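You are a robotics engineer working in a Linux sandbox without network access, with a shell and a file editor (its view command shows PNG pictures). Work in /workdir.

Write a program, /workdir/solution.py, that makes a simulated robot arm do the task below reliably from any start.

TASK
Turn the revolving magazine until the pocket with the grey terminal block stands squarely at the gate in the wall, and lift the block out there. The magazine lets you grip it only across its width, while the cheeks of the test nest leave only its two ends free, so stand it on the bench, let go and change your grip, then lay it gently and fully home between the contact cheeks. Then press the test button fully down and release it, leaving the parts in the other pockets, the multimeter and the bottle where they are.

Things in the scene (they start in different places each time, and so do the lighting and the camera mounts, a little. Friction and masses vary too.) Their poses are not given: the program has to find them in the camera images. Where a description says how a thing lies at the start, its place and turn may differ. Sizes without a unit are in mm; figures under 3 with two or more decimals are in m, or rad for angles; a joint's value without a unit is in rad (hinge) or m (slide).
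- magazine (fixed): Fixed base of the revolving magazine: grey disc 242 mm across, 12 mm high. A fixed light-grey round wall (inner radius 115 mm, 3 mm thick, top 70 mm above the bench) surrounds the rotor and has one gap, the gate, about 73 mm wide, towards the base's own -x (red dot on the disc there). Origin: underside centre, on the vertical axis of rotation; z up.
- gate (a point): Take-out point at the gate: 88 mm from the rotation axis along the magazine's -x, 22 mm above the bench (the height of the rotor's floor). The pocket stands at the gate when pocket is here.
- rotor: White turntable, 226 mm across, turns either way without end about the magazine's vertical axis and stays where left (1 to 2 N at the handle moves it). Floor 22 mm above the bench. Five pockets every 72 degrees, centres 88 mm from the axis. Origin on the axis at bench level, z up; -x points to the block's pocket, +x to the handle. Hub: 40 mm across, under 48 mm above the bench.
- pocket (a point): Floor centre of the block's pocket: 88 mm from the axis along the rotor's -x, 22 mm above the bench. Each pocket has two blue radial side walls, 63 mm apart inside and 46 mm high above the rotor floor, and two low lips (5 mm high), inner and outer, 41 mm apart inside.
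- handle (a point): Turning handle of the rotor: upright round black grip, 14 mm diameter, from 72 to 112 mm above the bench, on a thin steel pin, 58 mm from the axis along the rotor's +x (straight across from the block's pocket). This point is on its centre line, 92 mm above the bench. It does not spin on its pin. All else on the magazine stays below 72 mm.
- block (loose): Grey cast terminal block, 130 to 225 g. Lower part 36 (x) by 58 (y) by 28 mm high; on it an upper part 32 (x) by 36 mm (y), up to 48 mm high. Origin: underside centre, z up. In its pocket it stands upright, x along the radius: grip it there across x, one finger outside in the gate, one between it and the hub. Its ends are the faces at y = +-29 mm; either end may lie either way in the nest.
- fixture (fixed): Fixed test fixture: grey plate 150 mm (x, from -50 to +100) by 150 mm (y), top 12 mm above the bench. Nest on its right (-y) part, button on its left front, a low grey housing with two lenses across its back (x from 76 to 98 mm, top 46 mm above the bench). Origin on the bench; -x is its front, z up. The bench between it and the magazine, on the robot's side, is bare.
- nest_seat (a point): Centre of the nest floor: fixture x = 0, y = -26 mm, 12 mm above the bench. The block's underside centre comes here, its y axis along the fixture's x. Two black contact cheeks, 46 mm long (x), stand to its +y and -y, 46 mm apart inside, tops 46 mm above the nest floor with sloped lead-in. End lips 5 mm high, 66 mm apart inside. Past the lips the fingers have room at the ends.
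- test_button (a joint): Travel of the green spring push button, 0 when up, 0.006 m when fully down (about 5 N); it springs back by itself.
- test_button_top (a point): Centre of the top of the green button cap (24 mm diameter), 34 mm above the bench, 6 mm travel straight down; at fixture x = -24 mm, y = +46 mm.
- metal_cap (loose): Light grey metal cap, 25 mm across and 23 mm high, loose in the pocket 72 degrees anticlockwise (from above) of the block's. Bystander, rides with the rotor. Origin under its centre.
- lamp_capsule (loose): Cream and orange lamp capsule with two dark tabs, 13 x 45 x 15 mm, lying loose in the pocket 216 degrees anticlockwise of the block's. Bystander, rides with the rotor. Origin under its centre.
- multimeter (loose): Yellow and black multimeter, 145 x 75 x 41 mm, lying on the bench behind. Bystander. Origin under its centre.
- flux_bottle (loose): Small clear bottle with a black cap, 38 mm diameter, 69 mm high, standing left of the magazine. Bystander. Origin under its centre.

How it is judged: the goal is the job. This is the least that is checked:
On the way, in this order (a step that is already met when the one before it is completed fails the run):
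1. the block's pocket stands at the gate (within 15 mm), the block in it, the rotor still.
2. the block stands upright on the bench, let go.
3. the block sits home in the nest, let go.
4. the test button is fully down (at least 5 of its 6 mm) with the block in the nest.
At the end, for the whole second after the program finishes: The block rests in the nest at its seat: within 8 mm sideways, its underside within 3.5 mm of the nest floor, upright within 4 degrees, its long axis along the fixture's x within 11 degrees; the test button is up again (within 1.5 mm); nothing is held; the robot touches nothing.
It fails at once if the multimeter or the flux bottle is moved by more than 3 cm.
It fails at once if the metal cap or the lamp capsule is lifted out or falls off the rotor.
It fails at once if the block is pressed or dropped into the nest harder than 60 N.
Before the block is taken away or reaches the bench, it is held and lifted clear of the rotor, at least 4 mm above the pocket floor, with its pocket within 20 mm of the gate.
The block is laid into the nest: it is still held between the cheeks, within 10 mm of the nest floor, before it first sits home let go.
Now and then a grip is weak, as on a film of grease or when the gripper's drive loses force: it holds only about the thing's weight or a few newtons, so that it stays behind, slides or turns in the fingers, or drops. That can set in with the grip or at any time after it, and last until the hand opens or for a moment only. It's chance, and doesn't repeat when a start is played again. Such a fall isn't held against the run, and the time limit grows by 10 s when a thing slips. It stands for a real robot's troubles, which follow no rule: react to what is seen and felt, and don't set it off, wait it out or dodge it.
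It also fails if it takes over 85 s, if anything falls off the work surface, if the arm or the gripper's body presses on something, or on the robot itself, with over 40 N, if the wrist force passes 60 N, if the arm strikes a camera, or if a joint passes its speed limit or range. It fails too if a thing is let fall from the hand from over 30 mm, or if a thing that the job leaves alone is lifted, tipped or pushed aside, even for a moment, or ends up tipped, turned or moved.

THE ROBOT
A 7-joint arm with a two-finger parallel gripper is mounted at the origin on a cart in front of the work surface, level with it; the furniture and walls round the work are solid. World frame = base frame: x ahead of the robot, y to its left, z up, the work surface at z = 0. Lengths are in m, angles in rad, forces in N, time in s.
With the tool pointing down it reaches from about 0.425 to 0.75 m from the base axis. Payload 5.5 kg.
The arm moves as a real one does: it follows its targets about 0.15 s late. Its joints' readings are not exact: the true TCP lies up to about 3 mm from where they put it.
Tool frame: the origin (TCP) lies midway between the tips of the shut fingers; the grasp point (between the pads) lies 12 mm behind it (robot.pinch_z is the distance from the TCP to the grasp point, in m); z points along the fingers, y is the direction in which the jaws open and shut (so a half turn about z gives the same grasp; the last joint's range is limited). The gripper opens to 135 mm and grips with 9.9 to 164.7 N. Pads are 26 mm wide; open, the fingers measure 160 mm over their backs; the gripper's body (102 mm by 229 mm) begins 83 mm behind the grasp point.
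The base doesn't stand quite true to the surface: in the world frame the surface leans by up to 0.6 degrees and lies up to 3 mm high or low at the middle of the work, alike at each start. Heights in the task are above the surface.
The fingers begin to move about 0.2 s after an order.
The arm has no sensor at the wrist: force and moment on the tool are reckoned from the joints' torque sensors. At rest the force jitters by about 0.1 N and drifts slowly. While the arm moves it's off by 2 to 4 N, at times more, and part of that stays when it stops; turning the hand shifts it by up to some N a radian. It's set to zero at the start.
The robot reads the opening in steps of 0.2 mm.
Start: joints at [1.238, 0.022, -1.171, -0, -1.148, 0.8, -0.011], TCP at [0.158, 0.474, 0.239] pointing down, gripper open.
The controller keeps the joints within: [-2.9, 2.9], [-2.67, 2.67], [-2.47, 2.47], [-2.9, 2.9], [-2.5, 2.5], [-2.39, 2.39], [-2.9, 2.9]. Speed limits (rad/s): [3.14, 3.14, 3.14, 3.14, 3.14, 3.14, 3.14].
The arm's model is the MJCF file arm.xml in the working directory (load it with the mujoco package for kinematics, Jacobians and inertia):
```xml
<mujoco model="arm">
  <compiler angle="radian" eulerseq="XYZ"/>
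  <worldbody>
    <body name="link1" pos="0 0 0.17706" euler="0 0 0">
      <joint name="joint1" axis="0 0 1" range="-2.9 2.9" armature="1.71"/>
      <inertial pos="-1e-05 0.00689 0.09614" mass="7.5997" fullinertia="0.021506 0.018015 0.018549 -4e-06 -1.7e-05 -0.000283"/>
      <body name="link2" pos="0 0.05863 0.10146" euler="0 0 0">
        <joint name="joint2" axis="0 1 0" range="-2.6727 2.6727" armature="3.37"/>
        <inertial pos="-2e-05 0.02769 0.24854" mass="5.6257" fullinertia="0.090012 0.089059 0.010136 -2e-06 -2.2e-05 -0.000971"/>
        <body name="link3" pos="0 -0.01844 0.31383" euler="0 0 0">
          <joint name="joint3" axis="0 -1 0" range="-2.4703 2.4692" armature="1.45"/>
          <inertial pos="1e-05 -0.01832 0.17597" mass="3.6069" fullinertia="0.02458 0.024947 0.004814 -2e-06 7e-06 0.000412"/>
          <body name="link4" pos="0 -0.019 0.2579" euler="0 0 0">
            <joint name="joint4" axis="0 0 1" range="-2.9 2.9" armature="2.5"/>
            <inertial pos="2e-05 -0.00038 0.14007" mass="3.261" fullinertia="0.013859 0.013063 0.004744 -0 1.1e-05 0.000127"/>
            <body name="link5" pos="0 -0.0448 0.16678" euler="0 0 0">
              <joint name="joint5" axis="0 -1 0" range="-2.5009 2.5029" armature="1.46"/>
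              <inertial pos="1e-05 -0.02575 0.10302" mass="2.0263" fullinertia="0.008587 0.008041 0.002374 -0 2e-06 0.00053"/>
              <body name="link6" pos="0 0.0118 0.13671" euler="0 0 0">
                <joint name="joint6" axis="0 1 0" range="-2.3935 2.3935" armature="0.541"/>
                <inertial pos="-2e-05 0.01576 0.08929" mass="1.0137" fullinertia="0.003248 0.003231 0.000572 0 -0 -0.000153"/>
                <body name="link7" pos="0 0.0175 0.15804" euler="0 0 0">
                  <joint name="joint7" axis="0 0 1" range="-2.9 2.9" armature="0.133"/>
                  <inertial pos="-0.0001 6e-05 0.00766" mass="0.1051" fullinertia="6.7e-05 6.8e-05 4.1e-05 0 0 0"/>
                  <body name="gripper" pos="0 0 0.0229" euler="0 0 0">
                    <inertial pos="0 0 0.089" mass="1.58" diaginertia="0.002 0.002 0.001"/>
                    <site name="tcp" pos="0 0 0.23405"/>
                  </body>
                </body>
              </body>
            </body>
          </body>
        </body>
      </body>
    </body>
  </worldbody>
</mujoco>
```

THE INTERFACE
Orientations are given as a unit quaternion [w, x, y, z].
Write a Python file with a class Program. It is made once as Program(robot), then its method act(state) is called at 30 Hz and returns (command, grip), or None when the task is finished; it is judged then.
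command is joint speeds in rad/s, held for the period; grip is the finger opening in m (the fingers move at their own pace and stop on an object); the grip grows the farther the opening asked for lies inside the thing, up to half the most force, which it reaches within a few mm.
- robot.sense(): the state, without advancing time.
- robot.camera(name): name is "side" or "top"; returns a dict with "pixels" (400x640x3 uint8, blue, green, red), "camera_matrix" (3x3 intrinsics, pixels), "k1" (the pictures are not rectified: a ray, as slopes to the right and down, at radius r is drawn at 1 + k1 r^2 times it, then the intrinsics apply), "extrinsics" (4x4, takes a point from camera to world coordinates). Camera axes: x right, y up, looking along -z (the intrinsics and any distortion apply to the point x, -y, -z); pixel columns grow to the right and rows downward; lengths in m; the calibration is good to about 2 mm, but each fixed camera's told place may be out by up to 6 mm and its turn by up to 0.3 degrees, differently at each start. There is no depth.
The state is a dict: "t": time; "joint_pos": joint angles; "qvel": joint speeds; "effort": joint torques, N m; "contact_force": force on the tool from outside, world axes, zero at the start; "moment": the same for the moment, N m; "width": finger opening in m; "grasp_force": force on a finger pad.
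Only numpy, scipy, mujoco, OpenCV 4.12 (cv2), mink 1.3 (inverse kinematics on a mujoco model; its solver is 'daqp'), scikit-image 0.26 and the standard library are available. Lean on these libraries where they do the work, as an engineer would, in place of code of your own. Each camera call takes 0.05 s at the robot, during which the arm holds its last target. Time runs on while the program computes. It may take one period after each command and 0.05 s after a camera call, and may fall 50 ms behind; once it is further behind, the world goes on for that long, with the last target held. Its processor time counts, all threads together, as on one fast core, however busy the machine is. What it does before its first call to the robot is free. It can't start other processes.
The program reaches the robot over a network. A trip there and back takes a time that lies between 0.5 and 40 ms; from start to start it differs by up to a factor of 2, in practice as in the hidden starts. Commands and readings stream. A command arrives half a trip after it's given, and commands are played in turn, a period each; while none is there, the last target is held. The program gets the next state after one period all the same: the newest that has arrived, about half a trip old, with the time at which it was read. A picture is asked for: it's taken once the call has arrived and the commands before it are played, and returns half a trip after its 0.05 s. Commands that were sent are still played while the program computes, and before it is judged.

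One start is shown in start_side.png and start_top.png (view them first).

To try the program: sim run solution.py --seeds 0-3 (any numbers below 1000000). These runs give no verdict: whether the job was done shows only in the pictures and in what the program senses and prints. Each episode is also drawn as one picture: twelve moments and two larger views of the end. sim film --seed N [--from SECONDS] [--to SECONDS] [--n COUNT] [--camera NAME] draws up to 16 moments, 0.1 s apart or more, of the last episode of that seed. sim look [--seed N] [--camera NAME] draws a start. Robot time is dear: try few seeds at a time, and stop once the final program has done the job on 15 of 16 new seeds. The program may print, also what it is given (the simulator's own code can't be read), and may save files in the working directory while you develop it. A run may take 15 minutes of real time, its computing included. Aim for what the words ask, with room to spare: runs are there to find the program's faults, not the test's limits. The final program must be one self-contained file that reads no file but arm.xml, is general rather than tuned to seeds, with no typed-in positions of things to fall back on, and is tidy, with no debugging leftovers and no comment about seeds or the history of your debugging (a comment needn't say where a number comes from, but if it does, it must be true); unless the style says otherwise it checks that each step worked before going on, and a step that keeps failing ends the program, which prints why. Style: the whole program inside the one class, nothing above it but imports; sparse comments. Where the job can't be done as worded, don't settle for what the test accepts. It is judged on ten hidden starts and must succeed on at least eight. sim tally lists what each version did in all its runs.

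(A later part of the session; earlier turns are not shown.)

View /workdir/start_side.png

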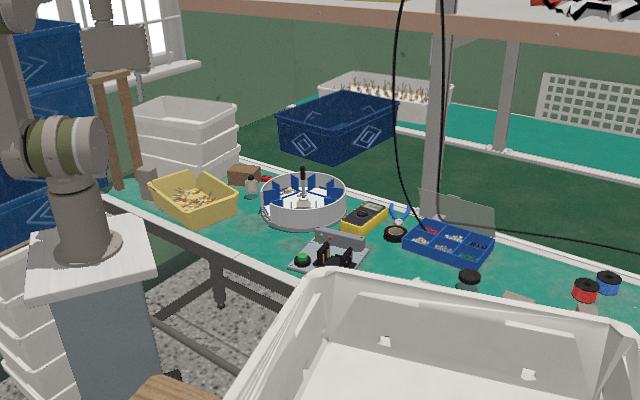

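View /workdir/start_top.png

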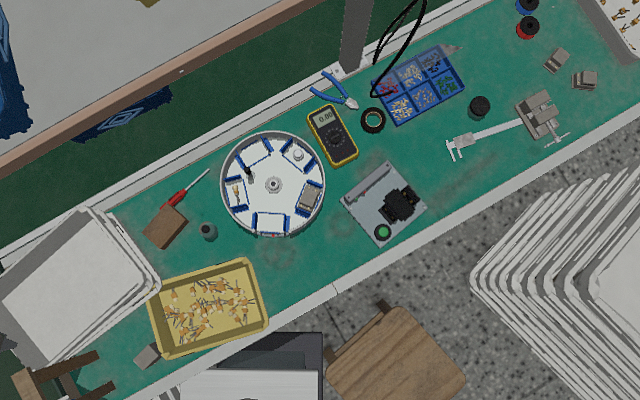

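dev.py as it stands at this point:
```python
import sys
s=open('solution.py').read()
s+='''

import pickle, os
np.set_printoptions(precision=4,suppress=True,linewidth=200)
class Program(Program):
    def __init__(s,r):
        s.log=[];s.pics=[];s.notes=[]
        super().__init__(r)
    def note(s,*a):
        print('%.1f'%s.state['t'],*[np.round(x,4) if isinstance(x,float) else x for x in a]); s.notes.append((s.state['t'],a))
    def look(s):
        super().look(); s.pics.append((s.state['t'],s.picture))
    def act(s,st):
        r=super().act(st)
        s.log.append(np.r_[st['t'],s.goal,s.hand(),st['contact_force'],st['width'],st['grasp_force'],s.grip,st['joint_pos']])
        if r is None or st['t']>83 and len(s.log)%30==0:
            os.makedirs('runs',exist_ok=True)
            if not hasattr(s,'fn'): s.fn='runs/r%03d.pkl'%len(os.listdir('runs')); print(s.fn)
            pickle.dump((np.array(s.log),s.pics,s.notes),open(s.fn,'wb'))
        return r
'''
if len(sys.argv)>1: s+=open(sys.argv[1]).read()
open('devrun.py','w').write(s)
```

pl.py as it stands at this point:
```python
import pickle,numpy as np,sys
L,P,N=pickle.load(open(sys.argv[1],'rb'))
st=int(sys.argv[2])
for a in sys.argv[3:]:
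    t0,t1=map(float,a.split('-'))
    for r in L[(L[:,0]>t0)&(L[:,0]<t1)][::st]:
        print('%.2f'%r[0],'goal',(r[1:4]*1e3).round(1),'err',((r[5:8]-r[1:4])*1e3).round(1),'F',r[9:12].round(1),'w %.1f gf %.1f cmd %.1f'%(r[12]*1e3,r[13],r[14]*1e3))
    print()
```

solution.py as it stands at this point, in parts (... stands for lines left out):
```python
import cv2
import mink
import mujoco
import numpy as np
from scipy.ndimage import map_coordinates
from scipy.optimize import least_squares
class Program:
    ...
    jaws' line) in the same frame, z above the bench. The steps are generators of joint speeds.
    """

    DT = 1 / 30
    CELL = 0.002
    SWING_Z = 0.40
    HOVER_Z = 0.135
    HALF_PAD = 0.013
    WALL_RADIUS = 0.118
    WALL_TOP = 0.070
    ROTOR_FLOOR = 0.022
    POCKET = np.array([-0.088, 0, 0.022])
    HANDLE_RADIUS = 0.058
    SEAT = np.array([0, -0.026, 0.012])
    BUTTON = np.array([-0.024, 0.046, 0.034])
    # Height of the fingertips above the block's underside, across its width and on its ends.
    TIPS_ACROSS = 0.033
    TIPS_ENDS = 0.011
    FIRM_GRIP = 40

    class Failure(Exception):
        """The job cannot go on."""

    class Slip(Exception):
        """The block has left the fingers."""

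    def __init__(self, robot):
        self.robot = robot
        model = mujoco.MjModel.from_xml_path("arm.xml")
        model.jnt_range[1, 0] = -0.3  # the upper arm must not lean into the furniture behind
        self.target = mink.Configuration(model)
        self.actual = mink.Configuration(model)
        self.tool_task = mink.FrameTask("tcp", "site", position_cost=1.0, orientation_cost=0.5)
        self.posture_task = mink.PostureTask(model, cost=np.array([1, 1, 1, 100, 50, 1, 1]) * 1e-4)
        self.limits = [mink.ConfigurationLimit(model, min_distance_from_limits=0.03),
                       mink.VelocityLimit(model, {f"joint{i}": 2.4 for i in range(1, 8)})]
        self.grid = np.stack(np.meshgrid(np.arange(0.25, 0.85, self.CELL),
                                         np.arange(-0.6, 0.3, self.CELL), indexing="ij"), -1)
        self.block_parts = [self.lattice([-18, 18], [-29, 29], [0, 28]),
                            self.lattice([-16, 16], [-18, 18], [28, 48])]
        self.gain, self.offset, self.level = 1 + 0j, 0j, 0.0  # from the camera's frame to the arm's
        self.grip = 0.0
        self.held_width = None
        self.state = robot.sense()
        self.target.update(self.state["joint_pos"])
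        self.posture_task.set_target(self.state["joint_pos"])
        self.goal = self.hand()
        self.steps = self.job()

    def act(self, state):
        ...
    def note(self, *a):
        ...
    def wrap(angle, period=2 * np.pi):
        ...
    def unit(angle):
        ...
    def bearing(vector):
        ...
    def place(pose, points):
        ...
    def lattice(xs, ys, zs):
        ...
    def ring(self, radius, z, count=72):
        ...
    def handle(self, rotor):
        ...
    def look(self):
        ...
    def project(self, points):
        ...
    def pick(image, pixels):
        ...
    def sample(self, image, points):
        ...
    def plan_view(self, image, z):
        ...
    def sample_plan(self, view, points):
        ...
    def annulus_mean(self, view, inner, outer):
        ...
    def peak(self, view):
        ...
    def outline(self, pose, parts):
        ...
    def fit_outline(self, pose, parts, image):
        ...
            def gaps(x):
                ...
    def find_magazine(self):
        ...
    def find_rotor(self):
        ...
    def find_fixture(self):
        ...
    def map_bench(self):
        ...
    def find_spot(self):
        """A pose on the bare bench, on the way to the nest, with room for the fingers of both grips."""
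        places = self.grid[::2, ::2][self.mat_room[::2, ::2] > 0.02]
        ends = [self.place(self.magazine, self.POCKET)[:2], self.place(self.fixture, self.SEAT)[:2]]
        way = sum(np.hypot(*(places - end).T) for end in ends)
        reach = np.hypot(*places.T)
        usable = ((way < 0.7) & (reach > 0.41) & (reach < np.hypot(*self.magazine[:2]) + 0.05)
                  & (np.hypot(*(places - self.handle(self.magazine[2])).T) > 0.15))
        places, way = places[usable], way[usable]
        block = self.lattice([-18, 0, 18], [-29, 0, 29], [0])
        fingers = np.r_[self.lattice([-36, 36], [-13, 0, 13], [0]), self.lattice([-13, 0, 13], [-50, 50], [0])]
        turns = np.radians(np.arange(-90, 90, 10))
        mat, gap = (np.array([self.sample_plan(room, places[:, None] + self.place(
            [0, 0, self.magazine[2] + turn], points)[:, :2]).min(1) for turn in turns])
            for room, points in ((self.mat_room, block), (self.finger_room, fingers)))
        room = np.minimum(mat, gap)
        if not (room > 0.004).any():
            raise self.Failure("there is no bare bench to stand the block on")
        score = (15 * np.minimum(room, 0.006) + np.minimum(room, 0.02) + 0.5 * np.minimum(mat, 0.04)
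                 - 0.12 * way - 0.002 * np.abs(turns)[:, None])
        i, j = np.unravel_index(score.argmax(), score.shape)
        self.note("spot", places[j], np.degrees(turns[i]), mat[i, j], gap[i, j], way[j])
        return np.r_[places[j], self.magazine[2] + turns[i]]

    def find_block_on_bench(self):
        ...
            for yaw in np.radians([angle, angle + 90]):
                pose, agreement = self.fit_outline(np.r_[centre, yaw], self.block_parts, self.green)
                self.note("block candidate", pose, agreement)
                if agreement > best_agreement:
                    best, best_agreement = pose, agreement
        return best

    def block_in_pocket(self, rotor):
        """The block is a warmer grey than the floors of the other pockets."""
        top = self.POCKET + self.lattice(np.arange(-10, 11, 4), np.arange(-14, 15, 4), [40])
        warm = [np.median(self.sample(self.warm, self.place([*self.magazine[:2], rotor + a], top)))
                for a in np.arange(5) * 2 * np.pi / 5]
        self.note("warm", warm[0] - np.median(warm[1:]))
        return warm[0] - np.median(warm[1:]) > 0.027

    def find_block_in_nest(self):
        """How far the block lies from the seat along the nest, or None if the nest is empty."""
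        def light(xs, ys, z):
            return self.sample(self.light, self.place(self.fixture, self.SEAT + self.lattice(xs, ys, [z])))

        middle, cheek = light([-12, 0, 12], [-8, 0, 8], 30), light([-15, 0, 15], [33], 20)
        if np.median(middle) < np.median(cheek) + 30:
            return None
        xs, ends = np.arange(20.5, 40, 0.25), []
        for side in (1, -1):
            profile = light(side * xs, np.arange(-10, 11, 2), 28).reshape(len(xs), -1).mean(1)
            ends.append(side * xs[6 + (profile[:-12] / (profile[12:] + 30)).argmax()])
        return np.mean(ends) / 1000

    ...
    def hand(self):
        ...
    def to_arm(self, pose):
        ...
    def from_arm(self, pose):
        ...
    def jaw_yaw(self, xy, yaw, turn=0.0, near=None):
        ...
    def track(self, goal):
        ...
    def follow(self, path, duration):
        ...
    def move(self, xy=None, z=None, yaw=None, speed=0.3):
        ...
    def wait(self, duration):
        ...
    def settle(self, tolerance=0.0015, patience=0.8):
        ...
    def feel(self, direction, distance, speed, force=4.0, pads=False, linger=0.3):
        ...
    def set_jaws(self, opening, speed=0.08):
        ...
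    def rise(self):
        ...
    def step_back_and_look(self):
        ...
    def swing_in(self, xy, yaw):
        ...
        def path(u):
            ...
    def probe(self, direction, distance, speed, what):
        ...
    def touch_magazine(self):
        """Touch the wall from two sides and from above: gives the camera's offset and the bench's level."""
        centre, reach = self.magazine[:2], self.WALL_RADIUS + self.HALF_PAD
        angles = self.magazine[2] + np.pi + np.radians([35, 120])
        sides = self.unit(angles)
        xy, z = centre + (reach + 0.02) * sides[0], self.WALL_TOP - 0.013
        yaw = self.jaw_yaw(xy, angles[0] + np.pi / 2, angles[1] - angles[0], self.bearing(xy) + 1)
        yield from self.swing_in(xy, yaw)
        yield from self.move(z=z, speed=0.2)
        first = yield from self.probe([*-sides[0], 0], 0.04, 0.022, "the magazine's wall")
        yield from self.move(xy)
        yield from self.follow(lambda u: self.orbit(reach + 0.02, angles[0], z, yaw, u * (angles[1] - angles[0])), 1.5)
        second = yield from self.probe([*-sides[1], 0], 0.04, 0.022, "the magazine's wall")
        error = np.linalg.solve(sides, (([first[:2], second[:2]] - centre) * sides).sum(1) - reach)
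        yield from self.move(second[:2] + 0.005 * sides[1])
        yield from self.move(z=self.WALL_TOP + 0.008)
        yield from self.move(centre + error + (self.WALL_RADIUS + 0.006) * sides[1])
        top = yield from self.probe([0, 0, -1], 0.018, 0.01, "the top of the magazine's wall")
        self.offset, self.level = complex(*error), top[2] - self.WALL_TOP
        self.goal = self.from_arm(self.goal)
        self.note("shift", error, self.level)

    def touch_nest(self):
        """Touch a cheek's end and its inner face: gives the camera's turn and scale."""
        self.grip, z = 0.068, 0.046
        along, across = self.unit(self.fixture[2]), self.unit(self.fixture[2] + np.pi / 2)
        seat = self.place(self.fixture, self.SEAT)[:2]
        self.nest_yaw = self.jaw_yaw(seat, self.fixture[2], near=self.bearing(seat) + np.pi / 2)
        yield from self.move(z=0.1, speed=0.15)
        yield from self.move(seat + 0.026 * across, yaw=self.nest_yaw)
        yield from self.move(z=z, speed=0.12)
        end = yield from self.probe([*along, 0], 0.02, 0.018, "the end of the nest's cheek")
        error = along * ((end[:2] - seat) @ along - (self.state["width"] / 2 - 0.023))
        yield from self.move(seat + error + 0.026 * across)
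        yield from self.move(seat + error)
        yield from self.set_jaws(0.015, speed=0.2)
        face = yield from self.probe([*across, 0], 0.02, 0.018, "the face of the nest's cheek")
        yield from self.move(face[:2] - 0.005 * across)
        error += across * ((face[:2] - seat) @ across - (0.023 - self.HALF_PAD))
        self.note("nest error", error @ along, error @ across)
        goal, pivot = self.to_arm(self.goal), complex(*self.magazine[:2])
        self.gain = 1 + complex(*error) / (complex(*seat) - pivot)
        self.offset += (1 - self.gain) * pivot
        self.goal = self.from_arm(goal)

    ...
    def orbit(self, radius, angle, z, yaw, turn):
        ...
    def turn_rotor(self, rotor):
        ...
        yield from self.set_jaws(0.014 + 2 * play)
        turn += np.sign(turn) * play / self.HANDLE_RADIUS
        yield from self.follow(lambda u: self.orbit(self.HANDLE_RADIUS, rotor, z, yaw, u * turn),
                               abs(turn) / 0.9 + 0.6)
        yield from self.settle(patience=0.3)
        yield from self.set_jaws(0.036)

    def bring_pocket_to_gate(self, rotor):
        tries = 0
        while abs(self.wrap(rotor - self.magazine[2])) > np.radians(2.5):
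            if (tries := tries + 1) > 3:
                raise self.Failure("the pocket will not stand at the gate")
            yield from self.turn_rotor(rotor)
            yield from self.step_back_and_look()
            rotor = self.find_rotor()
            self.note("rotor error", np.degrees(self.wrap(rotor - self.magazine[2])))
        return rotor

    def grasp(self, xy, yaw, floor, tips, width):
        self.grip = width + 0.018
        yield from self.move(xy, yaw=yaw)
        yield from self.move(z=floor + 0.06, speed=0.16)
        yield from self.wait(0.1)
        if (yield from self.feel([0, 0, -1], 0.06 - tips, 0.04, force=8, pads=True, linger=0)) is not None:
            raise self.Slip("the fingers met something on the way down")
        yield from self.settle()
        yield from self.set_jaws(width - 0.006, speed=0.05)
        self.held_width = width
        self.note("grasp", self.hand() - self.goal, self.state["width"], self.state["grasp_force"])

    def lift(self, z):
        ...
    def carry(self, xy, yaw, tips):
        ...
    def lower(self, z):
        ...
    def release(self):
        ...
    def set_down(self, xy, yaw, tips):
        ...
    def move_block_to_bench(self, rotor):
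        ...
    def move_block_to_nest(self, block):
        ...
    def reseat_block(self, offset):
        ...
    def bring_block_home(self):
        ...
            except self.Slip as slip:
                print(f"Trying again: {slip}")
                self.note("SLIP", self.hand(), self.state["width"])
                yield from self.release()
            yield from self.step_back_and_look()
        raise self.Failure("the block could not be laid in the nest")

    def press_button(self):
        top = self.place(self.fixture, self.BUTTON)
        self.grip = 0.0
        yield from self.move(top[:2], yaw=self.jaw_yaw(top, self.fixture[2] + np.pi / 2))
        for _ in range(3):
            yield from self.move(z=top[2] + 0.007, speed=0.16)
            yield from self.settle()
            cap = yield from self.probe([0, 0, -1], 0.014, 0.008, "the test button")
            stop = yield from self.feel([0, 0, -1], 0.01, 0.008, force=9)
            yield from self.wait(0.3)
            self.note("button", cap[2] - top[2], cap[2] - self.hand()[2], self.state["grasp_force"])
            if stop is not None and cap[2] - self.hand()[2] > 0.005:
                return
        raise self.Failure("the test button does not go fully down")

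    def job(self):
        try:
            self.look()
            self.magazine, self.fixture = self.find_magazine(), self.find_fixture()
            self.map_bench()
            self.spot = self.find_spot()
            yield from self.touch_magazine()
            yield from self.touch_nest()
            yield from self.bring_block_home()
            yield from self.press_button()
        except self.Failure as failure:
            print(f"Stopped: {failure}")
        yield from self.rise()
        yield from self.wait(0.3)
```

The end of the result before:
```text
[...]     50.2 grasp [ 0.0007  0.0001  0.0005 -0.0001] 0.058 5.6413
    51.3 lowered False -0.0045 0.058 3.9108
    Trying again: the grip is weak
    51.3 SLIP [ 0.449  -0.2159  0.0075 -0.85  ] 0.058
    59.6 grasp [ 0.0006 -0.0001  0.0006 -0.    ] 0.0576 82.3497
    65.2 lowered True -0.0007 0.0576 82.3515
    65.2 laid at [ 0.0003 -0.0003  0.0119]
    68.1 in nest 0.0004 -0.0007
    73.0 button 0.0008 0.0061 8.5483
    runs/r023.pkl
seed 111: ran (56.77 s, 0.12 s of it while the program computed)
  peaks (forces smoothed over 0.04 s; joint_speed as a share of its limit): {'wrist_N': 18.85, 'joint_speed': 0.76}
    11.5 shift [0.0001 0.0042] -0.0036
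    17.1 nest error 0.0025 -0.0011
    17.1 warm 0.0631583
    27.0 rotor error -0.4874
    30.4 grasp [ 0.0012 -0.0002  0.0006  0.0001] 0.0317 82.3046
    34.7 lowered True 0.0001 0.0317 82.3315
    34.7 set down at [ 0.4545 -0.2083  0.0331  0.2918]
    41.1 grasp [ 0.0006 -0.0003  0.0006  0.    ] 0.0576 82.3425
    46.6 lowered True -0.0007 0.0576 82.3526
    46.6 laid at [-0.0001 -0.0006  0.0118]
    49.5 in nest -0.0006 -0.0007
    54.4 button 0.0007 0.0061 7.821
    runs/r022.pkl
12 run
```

```bash
cd /workdir; python - <<'E'
s=open('solution.py').read()
a=s.index("    def grasp(");b=s.index("    def press_button")
s=s[:a]+'''    def pick_up(self, xy, yaw, z, width, height):
        """Grip the block with the fingertips at z and lift it; returns the hand's true z at the grip."""
        self.grip = width + 0.018
        yield from self.move(xy, yaw=yaw)
        yield from self.move(z=self.WALL_TOP + 0.01, speed=0.16)
        yield from self.wait(0.1)
        if (yield from self.feel(self.DOWN, self.goal[2] - z, 0.04, force=8, pads=True, linger=0)) is not None:
            raise self.Slip("the fingers met something on the way down")
        for _ in range(4):
            yield from self.settle()
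            yield from self.set_jaws(width - 0.006, speed=0.05)
            self.held_width = width
            gripped_at = self.hand()[2]
            self.note("grasp", self.hand() - self.goal, self.state["width"], self.state["grasp_force"])
            if (yield from self.lift(z + height)):
                return gripped_at
            print("Gripping again: the grip is weak")
            if self.goal[2] > z + 0.001:
                yield from self.move(z=max(self.hand()[2], z))
                yield from self.lower(gripped_at)
            yield from self.release()
            yield from self.move(z=z)
        raise self.Slip("the grip stays weak")

    def lift(self, z):
        """Lift for as long as the grip is firm; returns whether the hand got there."""
        for speeds in self.move(z=z, speed=0.13):
            yield speeds
            if self.state["grasp_force"] < self.FIRM_GRIP:
                return False
        return True

    def carrying_height(self, start, end):
        """Above what lies on the way, with room for the block to slide down in the fingers."""
        way = np.linspace(start[:2], end[:2], 30)
        top = self.CHEEK_TOP
        if np.hypot(*(way - self.magazine[:2]).T).min() < self.WALL_RADIUS + 0.035:
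            top = self.WALL_TOP
        if np.hypot(*(way - self.handle(self.magazine[2])).T).min() < 0.065:
            top = self.HANDLE_TOP
        return top + 0.017

    def lower(self, z):
        """Lower the block until it is felt to stand; returns how far above z the hand is then."""
        if (yield from self.feel(self.DOWN, max(self.goal[2] - z - 0.012, 0), 0.03, force=7, linger=0)) is None:
            yield from self.feel(self.DOWN, self.goal[2] - z + 0.005, 0.011)
        self.note("lowered", self.hand()[2] - z, self.state["width"], self.state["grasp_force"])
        return self.hand()[2] - z

    def release(self):
        if self.held_width:
            opening, self.held_width = self.held_width + 0.016, None
            yield from self.set_jaws(opening)

    def set_down(self, xy, yaw, tips):
        yield from self.move(xy, yaw=yaw, speed=0.2)
        yield from self.move(z=tips + 0.025, speed=0.15)
        yield from self.wait(0.1)
        yield from self.lower(tips)
        self.note("set down at", self.hand())
        yield from self.release()

    def move_block_to_spot(self, block, floor):
        turn = self.wrap(self.spot[2] - block[2], np.pi)
        yaw = self.jaw_yaw(block, block[2], turn)
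        yield from self.pick_up(block[:2], yaw, floor + self.TIPS_ACROSS, self.WIDTH_ACROSS,
                                self.carrying_height(block, self.spot) - floor)
        yield from self.set_down(self.spot[:2], yaw + turn, self.TIPS_ACROSS)

    def take_from_magazine(self):
        rotor = yield from self.bring_pocket_to_gate()
        pocket = self.place([*self.magazine[:2], rotor], self.POCKET)
        yield from self.move_block_to_spot(np.r_[pocket[:2], rotor], pocket[2])

    def move_block_to_nest(self, block):
        """Returns whether the block was felt to stand on the nest's floor."""
        yaw = self.jaw_yaw(block, block[2] + np.pi / 2, near=self.nest_yaw)
        tips = yield from self.pick_up(block[:2], yaw, self.TIPS_ENDS, self.WIDTH_ENDS,
                                       self.carrying_height(block, self.seat))
        z = self.goal[2]
        yield from self.move(self.seat[:2], yaw=self.nest_yaw, speed=0.2)
        yield from self.wait(0.2)
        gap = yield from self.lower(self.seat[2] + tips)
        if gap > 0.02:
            yield from self.move(z=z, speed=0.13)
            yield from self.set_down(block[:2], yaw, tips)
            raise self.Slip("the block caught on the cheeks")
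        self.note("laid at", self.place([0, 0, -self.fixture[2]], self.hand()[:3] - self.seat))
        yield from self.release()
        return -0.004 < gap < 0.002

    def reseat_block(self, offset):
        """Lift the block a little inside the nest and lay it down; returns whether it was felt to stand."""
        xy = self.seat[:2] + offset * self.unit(self.fixture[2])
        z = yield from self.pick_up(xy, self.nest_yaw, self.seat[2] + self.TIPS_ENDS + 0.003, self.WIDTH_ENDS, 0.01)
        yield from self.move(self.seat[:2])
        yield from self.settle()
        gap = yield from self.lower(z - 0.002)
        yield from self.release()
        return -0.004 < gap < 0.004

    def bring_block_home(self):
        """Look where the block is and take it one step further, until it has been laid on its seat."""
        step, laying = self.take_from_magazine(), False
        for _ in range(7):
            felt_home = False
            try:
                felt_home = yield from step
            except self.Slip as slip:
                print(f"Looking again: {slip}")
                laying = False
                yield from self.release()
            yield from self.step_back_and_look()
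            offset = self.find_block_in_nest()
            self.note("in nest", offset, felt_home)
            if offset is not None:
                if laying and (felt_home or abs(offset) < 0.003):
                    return
                step, laying = self.reseat_block(offset), True
            elif (block := self.find_block_on_bench()) is not None:
                ends, across = (self.sample_plan(self.finger_room, self.place(block, fingers)).min()
                                for fingers in (self.fingers_on_ends, self.fingers_across))
                self.note("block", block, ends, across)
                laying = ends >= min(across, 0.003)
                step = self.move_block_to_nest(block) if laying else self.move_block_to_spot(block, 0)
            elif self.block_in_pocket():
                step, laying = self.take_from_magazine(), False
            else:
                raise self.Failure("the block is not upright in its pocket, on the bench or in the nest")
        raise self.Failure("the block could not be laid in the nest")

'''+s[b:]
s=s.replace("[0, 0, -1]","self.DOWN")
s=s.replace("    HALF_PAD = 0.013\n","    DOWN = (0, 0, -1)\n    HALF_PAD = 0.013\n")
s=s.replace("    ROTOR_FLOOR = 0.022\n","").replace("    HANDLE_RADIUS = 0.058\n","    HANDLE_RADIUS = 0.058\n    HANDLE_TOP = 0.112\n    CHEEK_TOP = 0.058\n")
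s=s.replace('''    # Height of the fingertips above the block's underside, across its width and on its ends.
    TIPS_ACROSS = 0.033
    TIPS_ENDS = 0.011
''','''    # The two grips: the block's width there, and the fingertips' height above its underside.
    WIDTH_ACROSS, TIPS_ACROSS = 0.032, 0.033
    WIDTH_ENDS, TIPS_ENDS = 0.058, 0.011
''')
s=s.replace('"""The block has left the fingers."""','"""A grip went wrong; the block has to be looked for."""')
s=s.replace("        self.gain, self.offset, self.level = 1","""        self.fingers_across = self.lattice([-37, -25, 25, 37], [-13, 0, 13], [0])
        self.fingers_on_ends = self.lattice([-13, 0, 13], [-50, -38, 38, 50], [0])
        self.gain, self.offset, self.level = 1""")
s=s.replace("np.r_[self.lattice([-36, 36], [-13, 0, 13], [0]), self.lattice([-13, 0, 13], [-50, 50], [0])]","np.r_[self.fingers_across, self.fingers_on_ends]")
s=s.replace('''        ends = [self.place(self.magazine, self.POCKET)[:2], self.place(self.fixture, self.SEAT)[:2]]''','''        ends = [self.place(self.magazine, self.POCKET)[:2], self.seat[:2]]''')
s=s.replace("        seat = self.place(self.fixture, self.SEAT)[:2]\n","        seat = self.seat[:2]\n")
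s=s.replace('''            self.map_bench()
''','''            self.seat = self.place(self.fixture, self.SEAT)
            self.empty_nest = self.nest_brightness()
            self.map_bench()
''')
s=s.replace('''    def bring_pocket_to_gate(self, rotor):
        tries = 0
''','''    def bring_pocket_to_gate(self):
        rotor, tries = self.find_rotor(), 0
''')
s=s.replace('''    def block_in_pocket(self, rotor):
        """The block is a warmer grey than the floors of the other pockets."""
''','''    def block_in_pocket(self):
        """The block is a warmer grey than the floors of the other pockets."""
        rotor = self.find_rotor()
''')
a=s.index("    def find_block_in_nest");b=s.index("        xs, ends = np.arange(20.5")
s=s[:a]+'''    def nest_light(self, xs, ys, z):
        return self.sample(self.light, self.place(self.fixture, self.SEAT + self.lattice(xs, ys, [z])))

    def nest_brightness(self):
        return np.median(self.nest_light([-12, 0, 12], [-8, 0, 8], 30))

    def find_block_in_nest(self):
        """How far the block lies from the seat along the nest, or None if the nest is empty."""
        if self.nest_brightness() < self.empty_nest + 22:
            return None
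'''+s[b:]
s=s.replace("profile = light(","profile = self.nest_light(")
open('solution.py','w').write(s)
E
cat > inject.py <<'E'

class Program(Program):
    """dev only: lets go of the block at low height, or grips it too high, to exercise recovery"""
    done=set()
    def act(s,st):
        r=super().act(st)
        if r is None: return r
        if s.held_width:
            z=s.hand()[2]; xy=s.hand()[:2]
            ev=None
            if s.held_width<.04 and 'A' in MODE and z>.055+.012 and 'A' not in s.done: ev='A'
            if s.held_width<.04 and 'B' in MODE and z<.033+.022 and np.hypot(*(xy-s.spot[:2]))<.01 and 'B' not in s.done: ev='B'
            if s.held_width>.04 and 'C' in MODE and z<.023+.02 and np.hypot(*(xy-s.seat[:2]))<.01 and 'C' not in s.done: ev='C'
            if ev: s.done.add(ev); s.until=st['t']+.3; s.note('INJECT',ev)
            if s.held_width>.04 and 'W' in MODE and z>.03 and 'W' not in s.done:
                s.done.add('W'); s.FIRM_GRIP=200; s.note('INJECT weak')
        else: s.FIRM_GRIP=40
        if st['t']<getattr(s,'until',0): return r[0],(s.held_width or s.grip-.004)+.004
        return r
E
for m in AC BW; do (cat inject.py; echo "MODE='$m'") > inj.py; python dev.py inj.py; sim run devrun.py --seeds $([ $m = AC ] && echo 7 || echo 22) | grep -v -e candidate ; done
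```

```text
seed 7: ran (75.34 s, 0.17 s of it while the program computed)
  peaks (forces smoothed over 0.04 s; joint_speed as a share of its limit): {'wrist_N': 15.48, 'joint_speed': 0.75}
  printed:
    0.0 spot [ 0.518 -0.252] 0.0 0.04166109 0.022931052 0.3733
    10.9 shift [-0.0015 -0.0016] -0.0037
    18.4 nest error 0.0006 -0.0004
    26.9 rotor error 0.0917
    30.9 grasp [0.0007 0.0001 0.0006 0.0001] 0.0315 82.3212
    31.3 INJECT A
    Gripping again: the grip is weak
    Looking again: the block is not between the fingers
    33.6 in nest None False
    33.6 warm 0.09579872
    37.5 grasp [0.0006 0.0001 0.0006 0.0001] 0.0315 82.3446
    41.7 lowered 0.0044 0.0315 82.3516
    41.7 set down at [ 0.5185 -0.2529  0.0374  0.0418]
    44.3 in nest None None
    44.3 block [ 0.5182 -0.252   0.0491] 0.022814043 0.05189752
    48.9 grasp [ 0.0008 -0.0001  0.0006 -0.0001] 0.0576 82.3278
    52.7 INJECT C
    Looking again: the block is not between the fingers
    56.0 in nest -0.0002 False
    60.8 grasp [ 0.0001 -0.0005  0.0007 -0.0001] 0.058 6.5142
    Gripping again: the grip is weak
    62.6 grasp [-0.     -0.0004 -0.0001 -0.0001] 0.0576 82.346
    64.8 lowered 0.002 0.0576 82.3491
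    67.9 in nest -0.0008 True
    72.9 button 0.0005 0.006 7.3256
    runs/r024.pkl
seed 7 drawn, picture: /workdir/pics/film_57_7.png
1 run
seed 22: ran (63.49 s, 0.25 s of it while the program computed)
  peaks (forces smoothed over 0.04 s; joint_speed as a share of its limit): {'wrist_N': 18.14, 'joint_speed': 0.69}
  printed:
    0.0 spot [ 0.466 -0.228] 30.0 0.04049312 0.021356992 0.2974
    11.4 shift [0.0013 0.0007] -0.0036
    17.0 nest error 0.0024 -0.0009
    25.5 rotor error -0.4118
    28.8 grasp [ 0.0008 -0.0007  0.0006  0.0001] 0.032 14.6957
    Gripping again: the grip is weak
    29.9 lowered -0.0044 0.032 3.8059
    32.1 grasp [0.0008 0.0002 0.0006 0.0001] 0.0317 82.3436
    35.0 INJECT B
    Looking again: the block is not between the fingers
    37.5 in nest None False
    37.5 block [ 0.4648 -0.2272  0.7881] 0.024675008 0.021216087
    42.8 grasp [ 0.0008 -0.0001  0.0006 -0.0001] 0.0576 82.3338
    43.3 INJECT weak
    Gripping again: the grip is weak
    45.5 lowered -0.0 0.0576 82.3363
    47.8 grasp [ 0.0003 -0.0007  0.0003 -0.    ] 0.0576 82.3366
    53.1 lowered -0.0005 0.0576 82.3427
    53.1 laid at [ 0.0002 -0.0001  0.0108]
    56.1 in nest -0.0004 True
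    61.1 button 0.0008 0.006 7.3624
    runs/r025.pkl
seed 22 drawn, picture: /workdir/pics/film_58_22.png
1 run
```

```bash
cd /workdir; python pl.py runs/r024.pkl 3 37.2-42.2; sim tally | tail -8
```

View /workdir/pics/film_57_7.png

```text
37.22 goal [469.6 -57.9  56. ] err [0.6 0.1 0.6] F [-4.3 -4.3  0.6] w 33.4 gf 0.2 cmd 26.0
37.32 goal [469.6 -57.9  56. ] err [0.6 0.1 0.6] F [-4.3 -4.6  0.8] w 31.5 gf 82.3 cmd 26.0
37.42 goal [469.6 -57.9  56. ] err [0.6 0.1 0.6] F [-4.3 -4.6  0.9] w 31.5 gf 82.3 cmd 26.0
37.52 goal [469.6 -57.9  56.4] err [0.6 0.1 0.2] F [-4.3 -4.5  0.8] w 31.5 gf 82.3 cmd 26.0
37.62 goal [469.6 -57.9  60.6] err [ 0.6  0.1 -4.1] F [-4.2 -4.5  0.8] w 31.5 gf 82.3 cmd 26.0
37.72 goal [469.6 -57.9  70.8] err [  0.6   0.1 -14.3] F [-4.3 -4.5  0.7] w 31.5 gf 82.3 cmd 26.0
37.82 goal [469.6 -57.9  85.4] err [ -1.    0.4 -27.1] F [-3.5 -4.9 -3. ] w 31.5 gf 82.3 cmd 26.0
37.92 goal [469.6 -57.9 100.6] err [ -2.    0.5 -31.1] F [-4.1 -4.2 -4.2] w 31.5 gf 82.3 cmd 26.0
38.02 goal [469.6 -57.9 112.6] err [ -0.9   0.4 -26.7] F [-3.4 -3.1 -0.7] w 31.5 gf 82.3 cmd 26.0
38.12 goal [469.6 -57.9 118.8] err [ -0.    0.2 -17.4] F [-3.9 -2.4 -0.1] w 31.5 gf 82.3 cmd 26.0
38.22 goal [469.6 -57.9 120. ] err [ 0.   0.2 -7.5] F [-5.2 -2.9  0.7] w 31.5 gf 82.3 cmd 26.0
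38.32 goal [469.8 -58.6 120. ] err [-0.6  1.1 -2.1] F [-4.6 -2.2  0.3] w 31.5 gf 82.3 cmd 26.0
38.42 goal [471.  -63.4 120. ] err [-2.1  5.9 -0.5] F [-5.5 -2.8 -0.9] w 31.5 gf 82.3 cmd 26.0
38.52 goal [473.7 -74.2 120. ] err [-4.1 15.8  1. ] F [-5.2 -2.  -1.5] w 31.5 gf 82.3 cmd 26.0
38.62 goal [478.  -91.5 120. ] err [-5.7 26.6  3.5] F [-4.8 -0.7 -0.7] w 31.5 gf 82.3 cmd 26.0
38.72 goal [ 483.7 -114.4  120. ] err [-7.5 36.3  3.4] F [-3.5 -2.  -0.3] w 31.5 gf 82.3 cmd 26.0
38.82 goal [ 490.3 -141.   120. ] err [-9.7 44.2  2.8] F [-4.4 -3.   0.1] w 31.5 gf 82.3 cmd 26.0
38.92 goal [ 497.3 -168.9  120. ] err [-10.7  48.8   2.8] F [-3.5 -1.1 -0.9] w 31.5 gf 82.3 cmd 26.0
39.02 goal [ 503.9 -195.5  120. ] err [-10.6  49.1   2.9] F [-1.8 -2.4 -2.4] w 31.7 gf 61.7 cmd 26.0
39.12 goal [ 509.6 -218.3  120. ] err [-9.5 45.   3. ] F [-2.6 -3.9  0.1] w 32.0 gf 11.3 cmd 26.0
39.22 goal [ 513.9 -235.6  120. ] err [-7.6 37.   3.1] F [-5.8 -4.3 -0.2] w 31.5 gf 82.3 cmd 26.0
39.32 goal [ 516.6 -246.5  120. ] err [-4.9 26.4  3. ] F [-5.2 -4.  -2. ] w 31.5 gf 82.4 cmd 26.0
39.42 goal [ 517.8 -251.2  120. ] err [-1.9 15.1  3. ] F [-4.2 -3.6 -1.7] w 31.5 gf 82.4 cmd 26.0
39.52 goal [ 518. -252.  120.] err [0.7 5.9 2.7] F [-4.7 -4.4 -1. ] w 31.5 gf 82.4 cmd 26.0
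39.62 goal [ 518.  -252.   118.6] err [1.9 1.3 3.5] F [-5.4 -3.3 -0.5] w 31.5 gf 82.4 cmd 26.0
39.72 goal [ 518. -252.  111.] err [ 2.   0.  10.1] F [-4.3 -3.8  0.9] w 31.5 gf 82.3 cmd 26.0
39.82 goal [ 518.  -252.    97.2] err [ 0.6  0.3 22.1] F [-4.9 -3.3  2.2] w 31.5 gf 82.3 cmd 26.0
39.92 goal [ 518.  -252.    80.8] err [ 1.2 -1.  30.3] F [-5.5 -4.5  2.3] w 31.5 gf 82.4 cmd 26.0
40.02 goal [ 518. -252.   67.] err [ 1.2 -1.1 28.8] F [-5.6 -3.1  0.3] w 31.5 gf 82.4 cmd 26.0
40.12 goal [ 518.  -252.    59.4] err [ 0.6 -0.8 20.2] F [-2.9 -2.5 -1.7] w 31.5 gf 82.4 cmd 26.0
40.22 goal [ 518. -252.   58.] err [ 0.4 -0.8  9.4] F [-2.6 -2.9 -1.1] w 31.5 gf 82.3 cmd 26.0
40.32 goal [ 518. -252.   58.] err [ 0.1 -0.7  3.2] F [-3.9 -2.9 -2. ] w 31.5 gf 82.3 cmd 26.0
40.42 goal [ 518. -252.   55.] err [ 0.1 -0.7  4.4] F [-3.5 -3.1 -0.7] w 31.5 gf 82.3 cmd 26.0
40.52 goal [ 518. -252.   52.] err [ 0.3 -0.8  5.7] F [-3.8 -3.5 -1. ] w 31.5 gf 82.3 cmd 26.0
40.62 goal [ 518. -252.   49.] err [ 0.3 -0.8  6. ] F [-3.6 -3.2 -1.1] w 31.5 gf 82.3 cmd 26.0
40.72 goal [ 518. -252.   46.] err [ 0.2 -0.8  6. ] F [-3.7 -3.  -1.6] w 31.5 gf 82.3 cmd 26.0
40.82 goal [ 518.  -252.    44.3] err [ 0.2 -0.7  4.7] F [-3.6 -3.7 -1.3] w 31.5 gf 82.4 cmd 26.0
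40.92 goal [ 518.  -252.    43.2] err [ 0.2 -0.7  3.2] F [-3.8 -4.  -1.6] w 31.5 gf 82.3 cmd 26.0
41.02 goal [ 518.  -252.    42.1] err [ 0.2 -0.8  2.7] F [-3.5 -3.8 -2. ] w 31.5 gf 82.3 cmd 26.0
41.12 goal [ 518. -252.   41.] err [ 0.3 -0.8  2.6] F [-4.  -4.5 -1.4] w 31.5 gf 82.4 cmd 26.0
41.22 goal [ 518.  -252.    39.9] err [ 0.3 -0.8  2.6] F [-3.7 -4.9 -1.4] w 31.5 gf 82.3 cmd 26.0
41.32 goal [ 518.  -252.    38.8] err [ 0.3 -0.8  2.6] F [-4.1 -4.8 -1. ] w 31.5 gf 82.3 cmd 26.0
41.42 goal [ 518.  -252.    37.7] err [ 0.3 -0.8  2.5] F [-4.1 -4.9 -0.5] w 31.5 gf 82.3 cmd 26.0
41.52 goal [ 518.  -252.    36.6] err [ 0.3 -0.8  2.5] F [-4.7 -4.2 -0.5] w 31.5 gf 82.3 cmd 26.0
41.62 goal [ 518.  -252.    35.5] err [ 0.3 -0.8  2.5] F [-5.1 -3.7 -0.3] w 31.5 gf 82.4 cmd 26.0
41.72 goal [ 518.  -252.    37.4] err [ 0.5 -0.9 -0.1] F [-7.2 -4.9  9.7] w 31.5 gf 82.4 cmd 34.2
41.82 goal [ 518.  -252.    37.4] err [ 0.5 -0.9 -0.1] F [-7.  -4.6  9.4] w 31.5 gf 82.4 cmd 42.2
41.92 goal [ 518.  -252.    37.4] err [ 0.5 -0.9 -0.1] F [-6.9 -4.6  9.5] w 31.5 gf 82.4 cmd 48.0
42.02 goal [ 518.  -252.    37.4] err [ 0.3 -0.8 -0.2] F [-5.5 -4.2 -0.7] w 37.0 gf 0.0 cmd 48.0
42.12 goal [ 518.  -252.    37.4] err [ 0.2 -0.8 -0.2] F [-5.4 -4.3 -0.4] w 44.8 gf 0.0 cmd 48.0

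version 5, devrun.py: 1 runs, on seeds 0; peak wrist force 16 N, highest fall 0 mm, largest shift of a thing to be left alone 0 mm
version 6, devrun.py: 6 runs, on seeds 1-6; peak wrist force 18 N, highest fall 0 mm, largest shift of a thing to be left alone 0 mm
version 7, devrun.py: 1 runs, on seeds 5; peak wrist force 19 N, highest fall 0 mm, largest shift of a thing to be left alone 0 mm
version 8, devrun.py: 4 runs, on seeds 13,18-20; peak wrist force 33 N, highest fall 0 mm, largest shift of a thing to be left alone 0 mm
version 9, devrun.py: 12 runs, on seeds 100-111; peak wrist force 22 N, highest fall 0 mm, largest shift of a thing to be left alone 0 mm
version 10, devrun.py: 1 runs, on seeds 7; peak wrist force 16 N, highest fall 27 mm, largest shift of a thing to be left alone 0 mm
version 11, devrun.py: 1 runs, on seeds 22; peak wrist force 18 N, highest fall 4 mm, largest shift of a thing to be left alone 0 mm
The program as it stands hasn't run.
```

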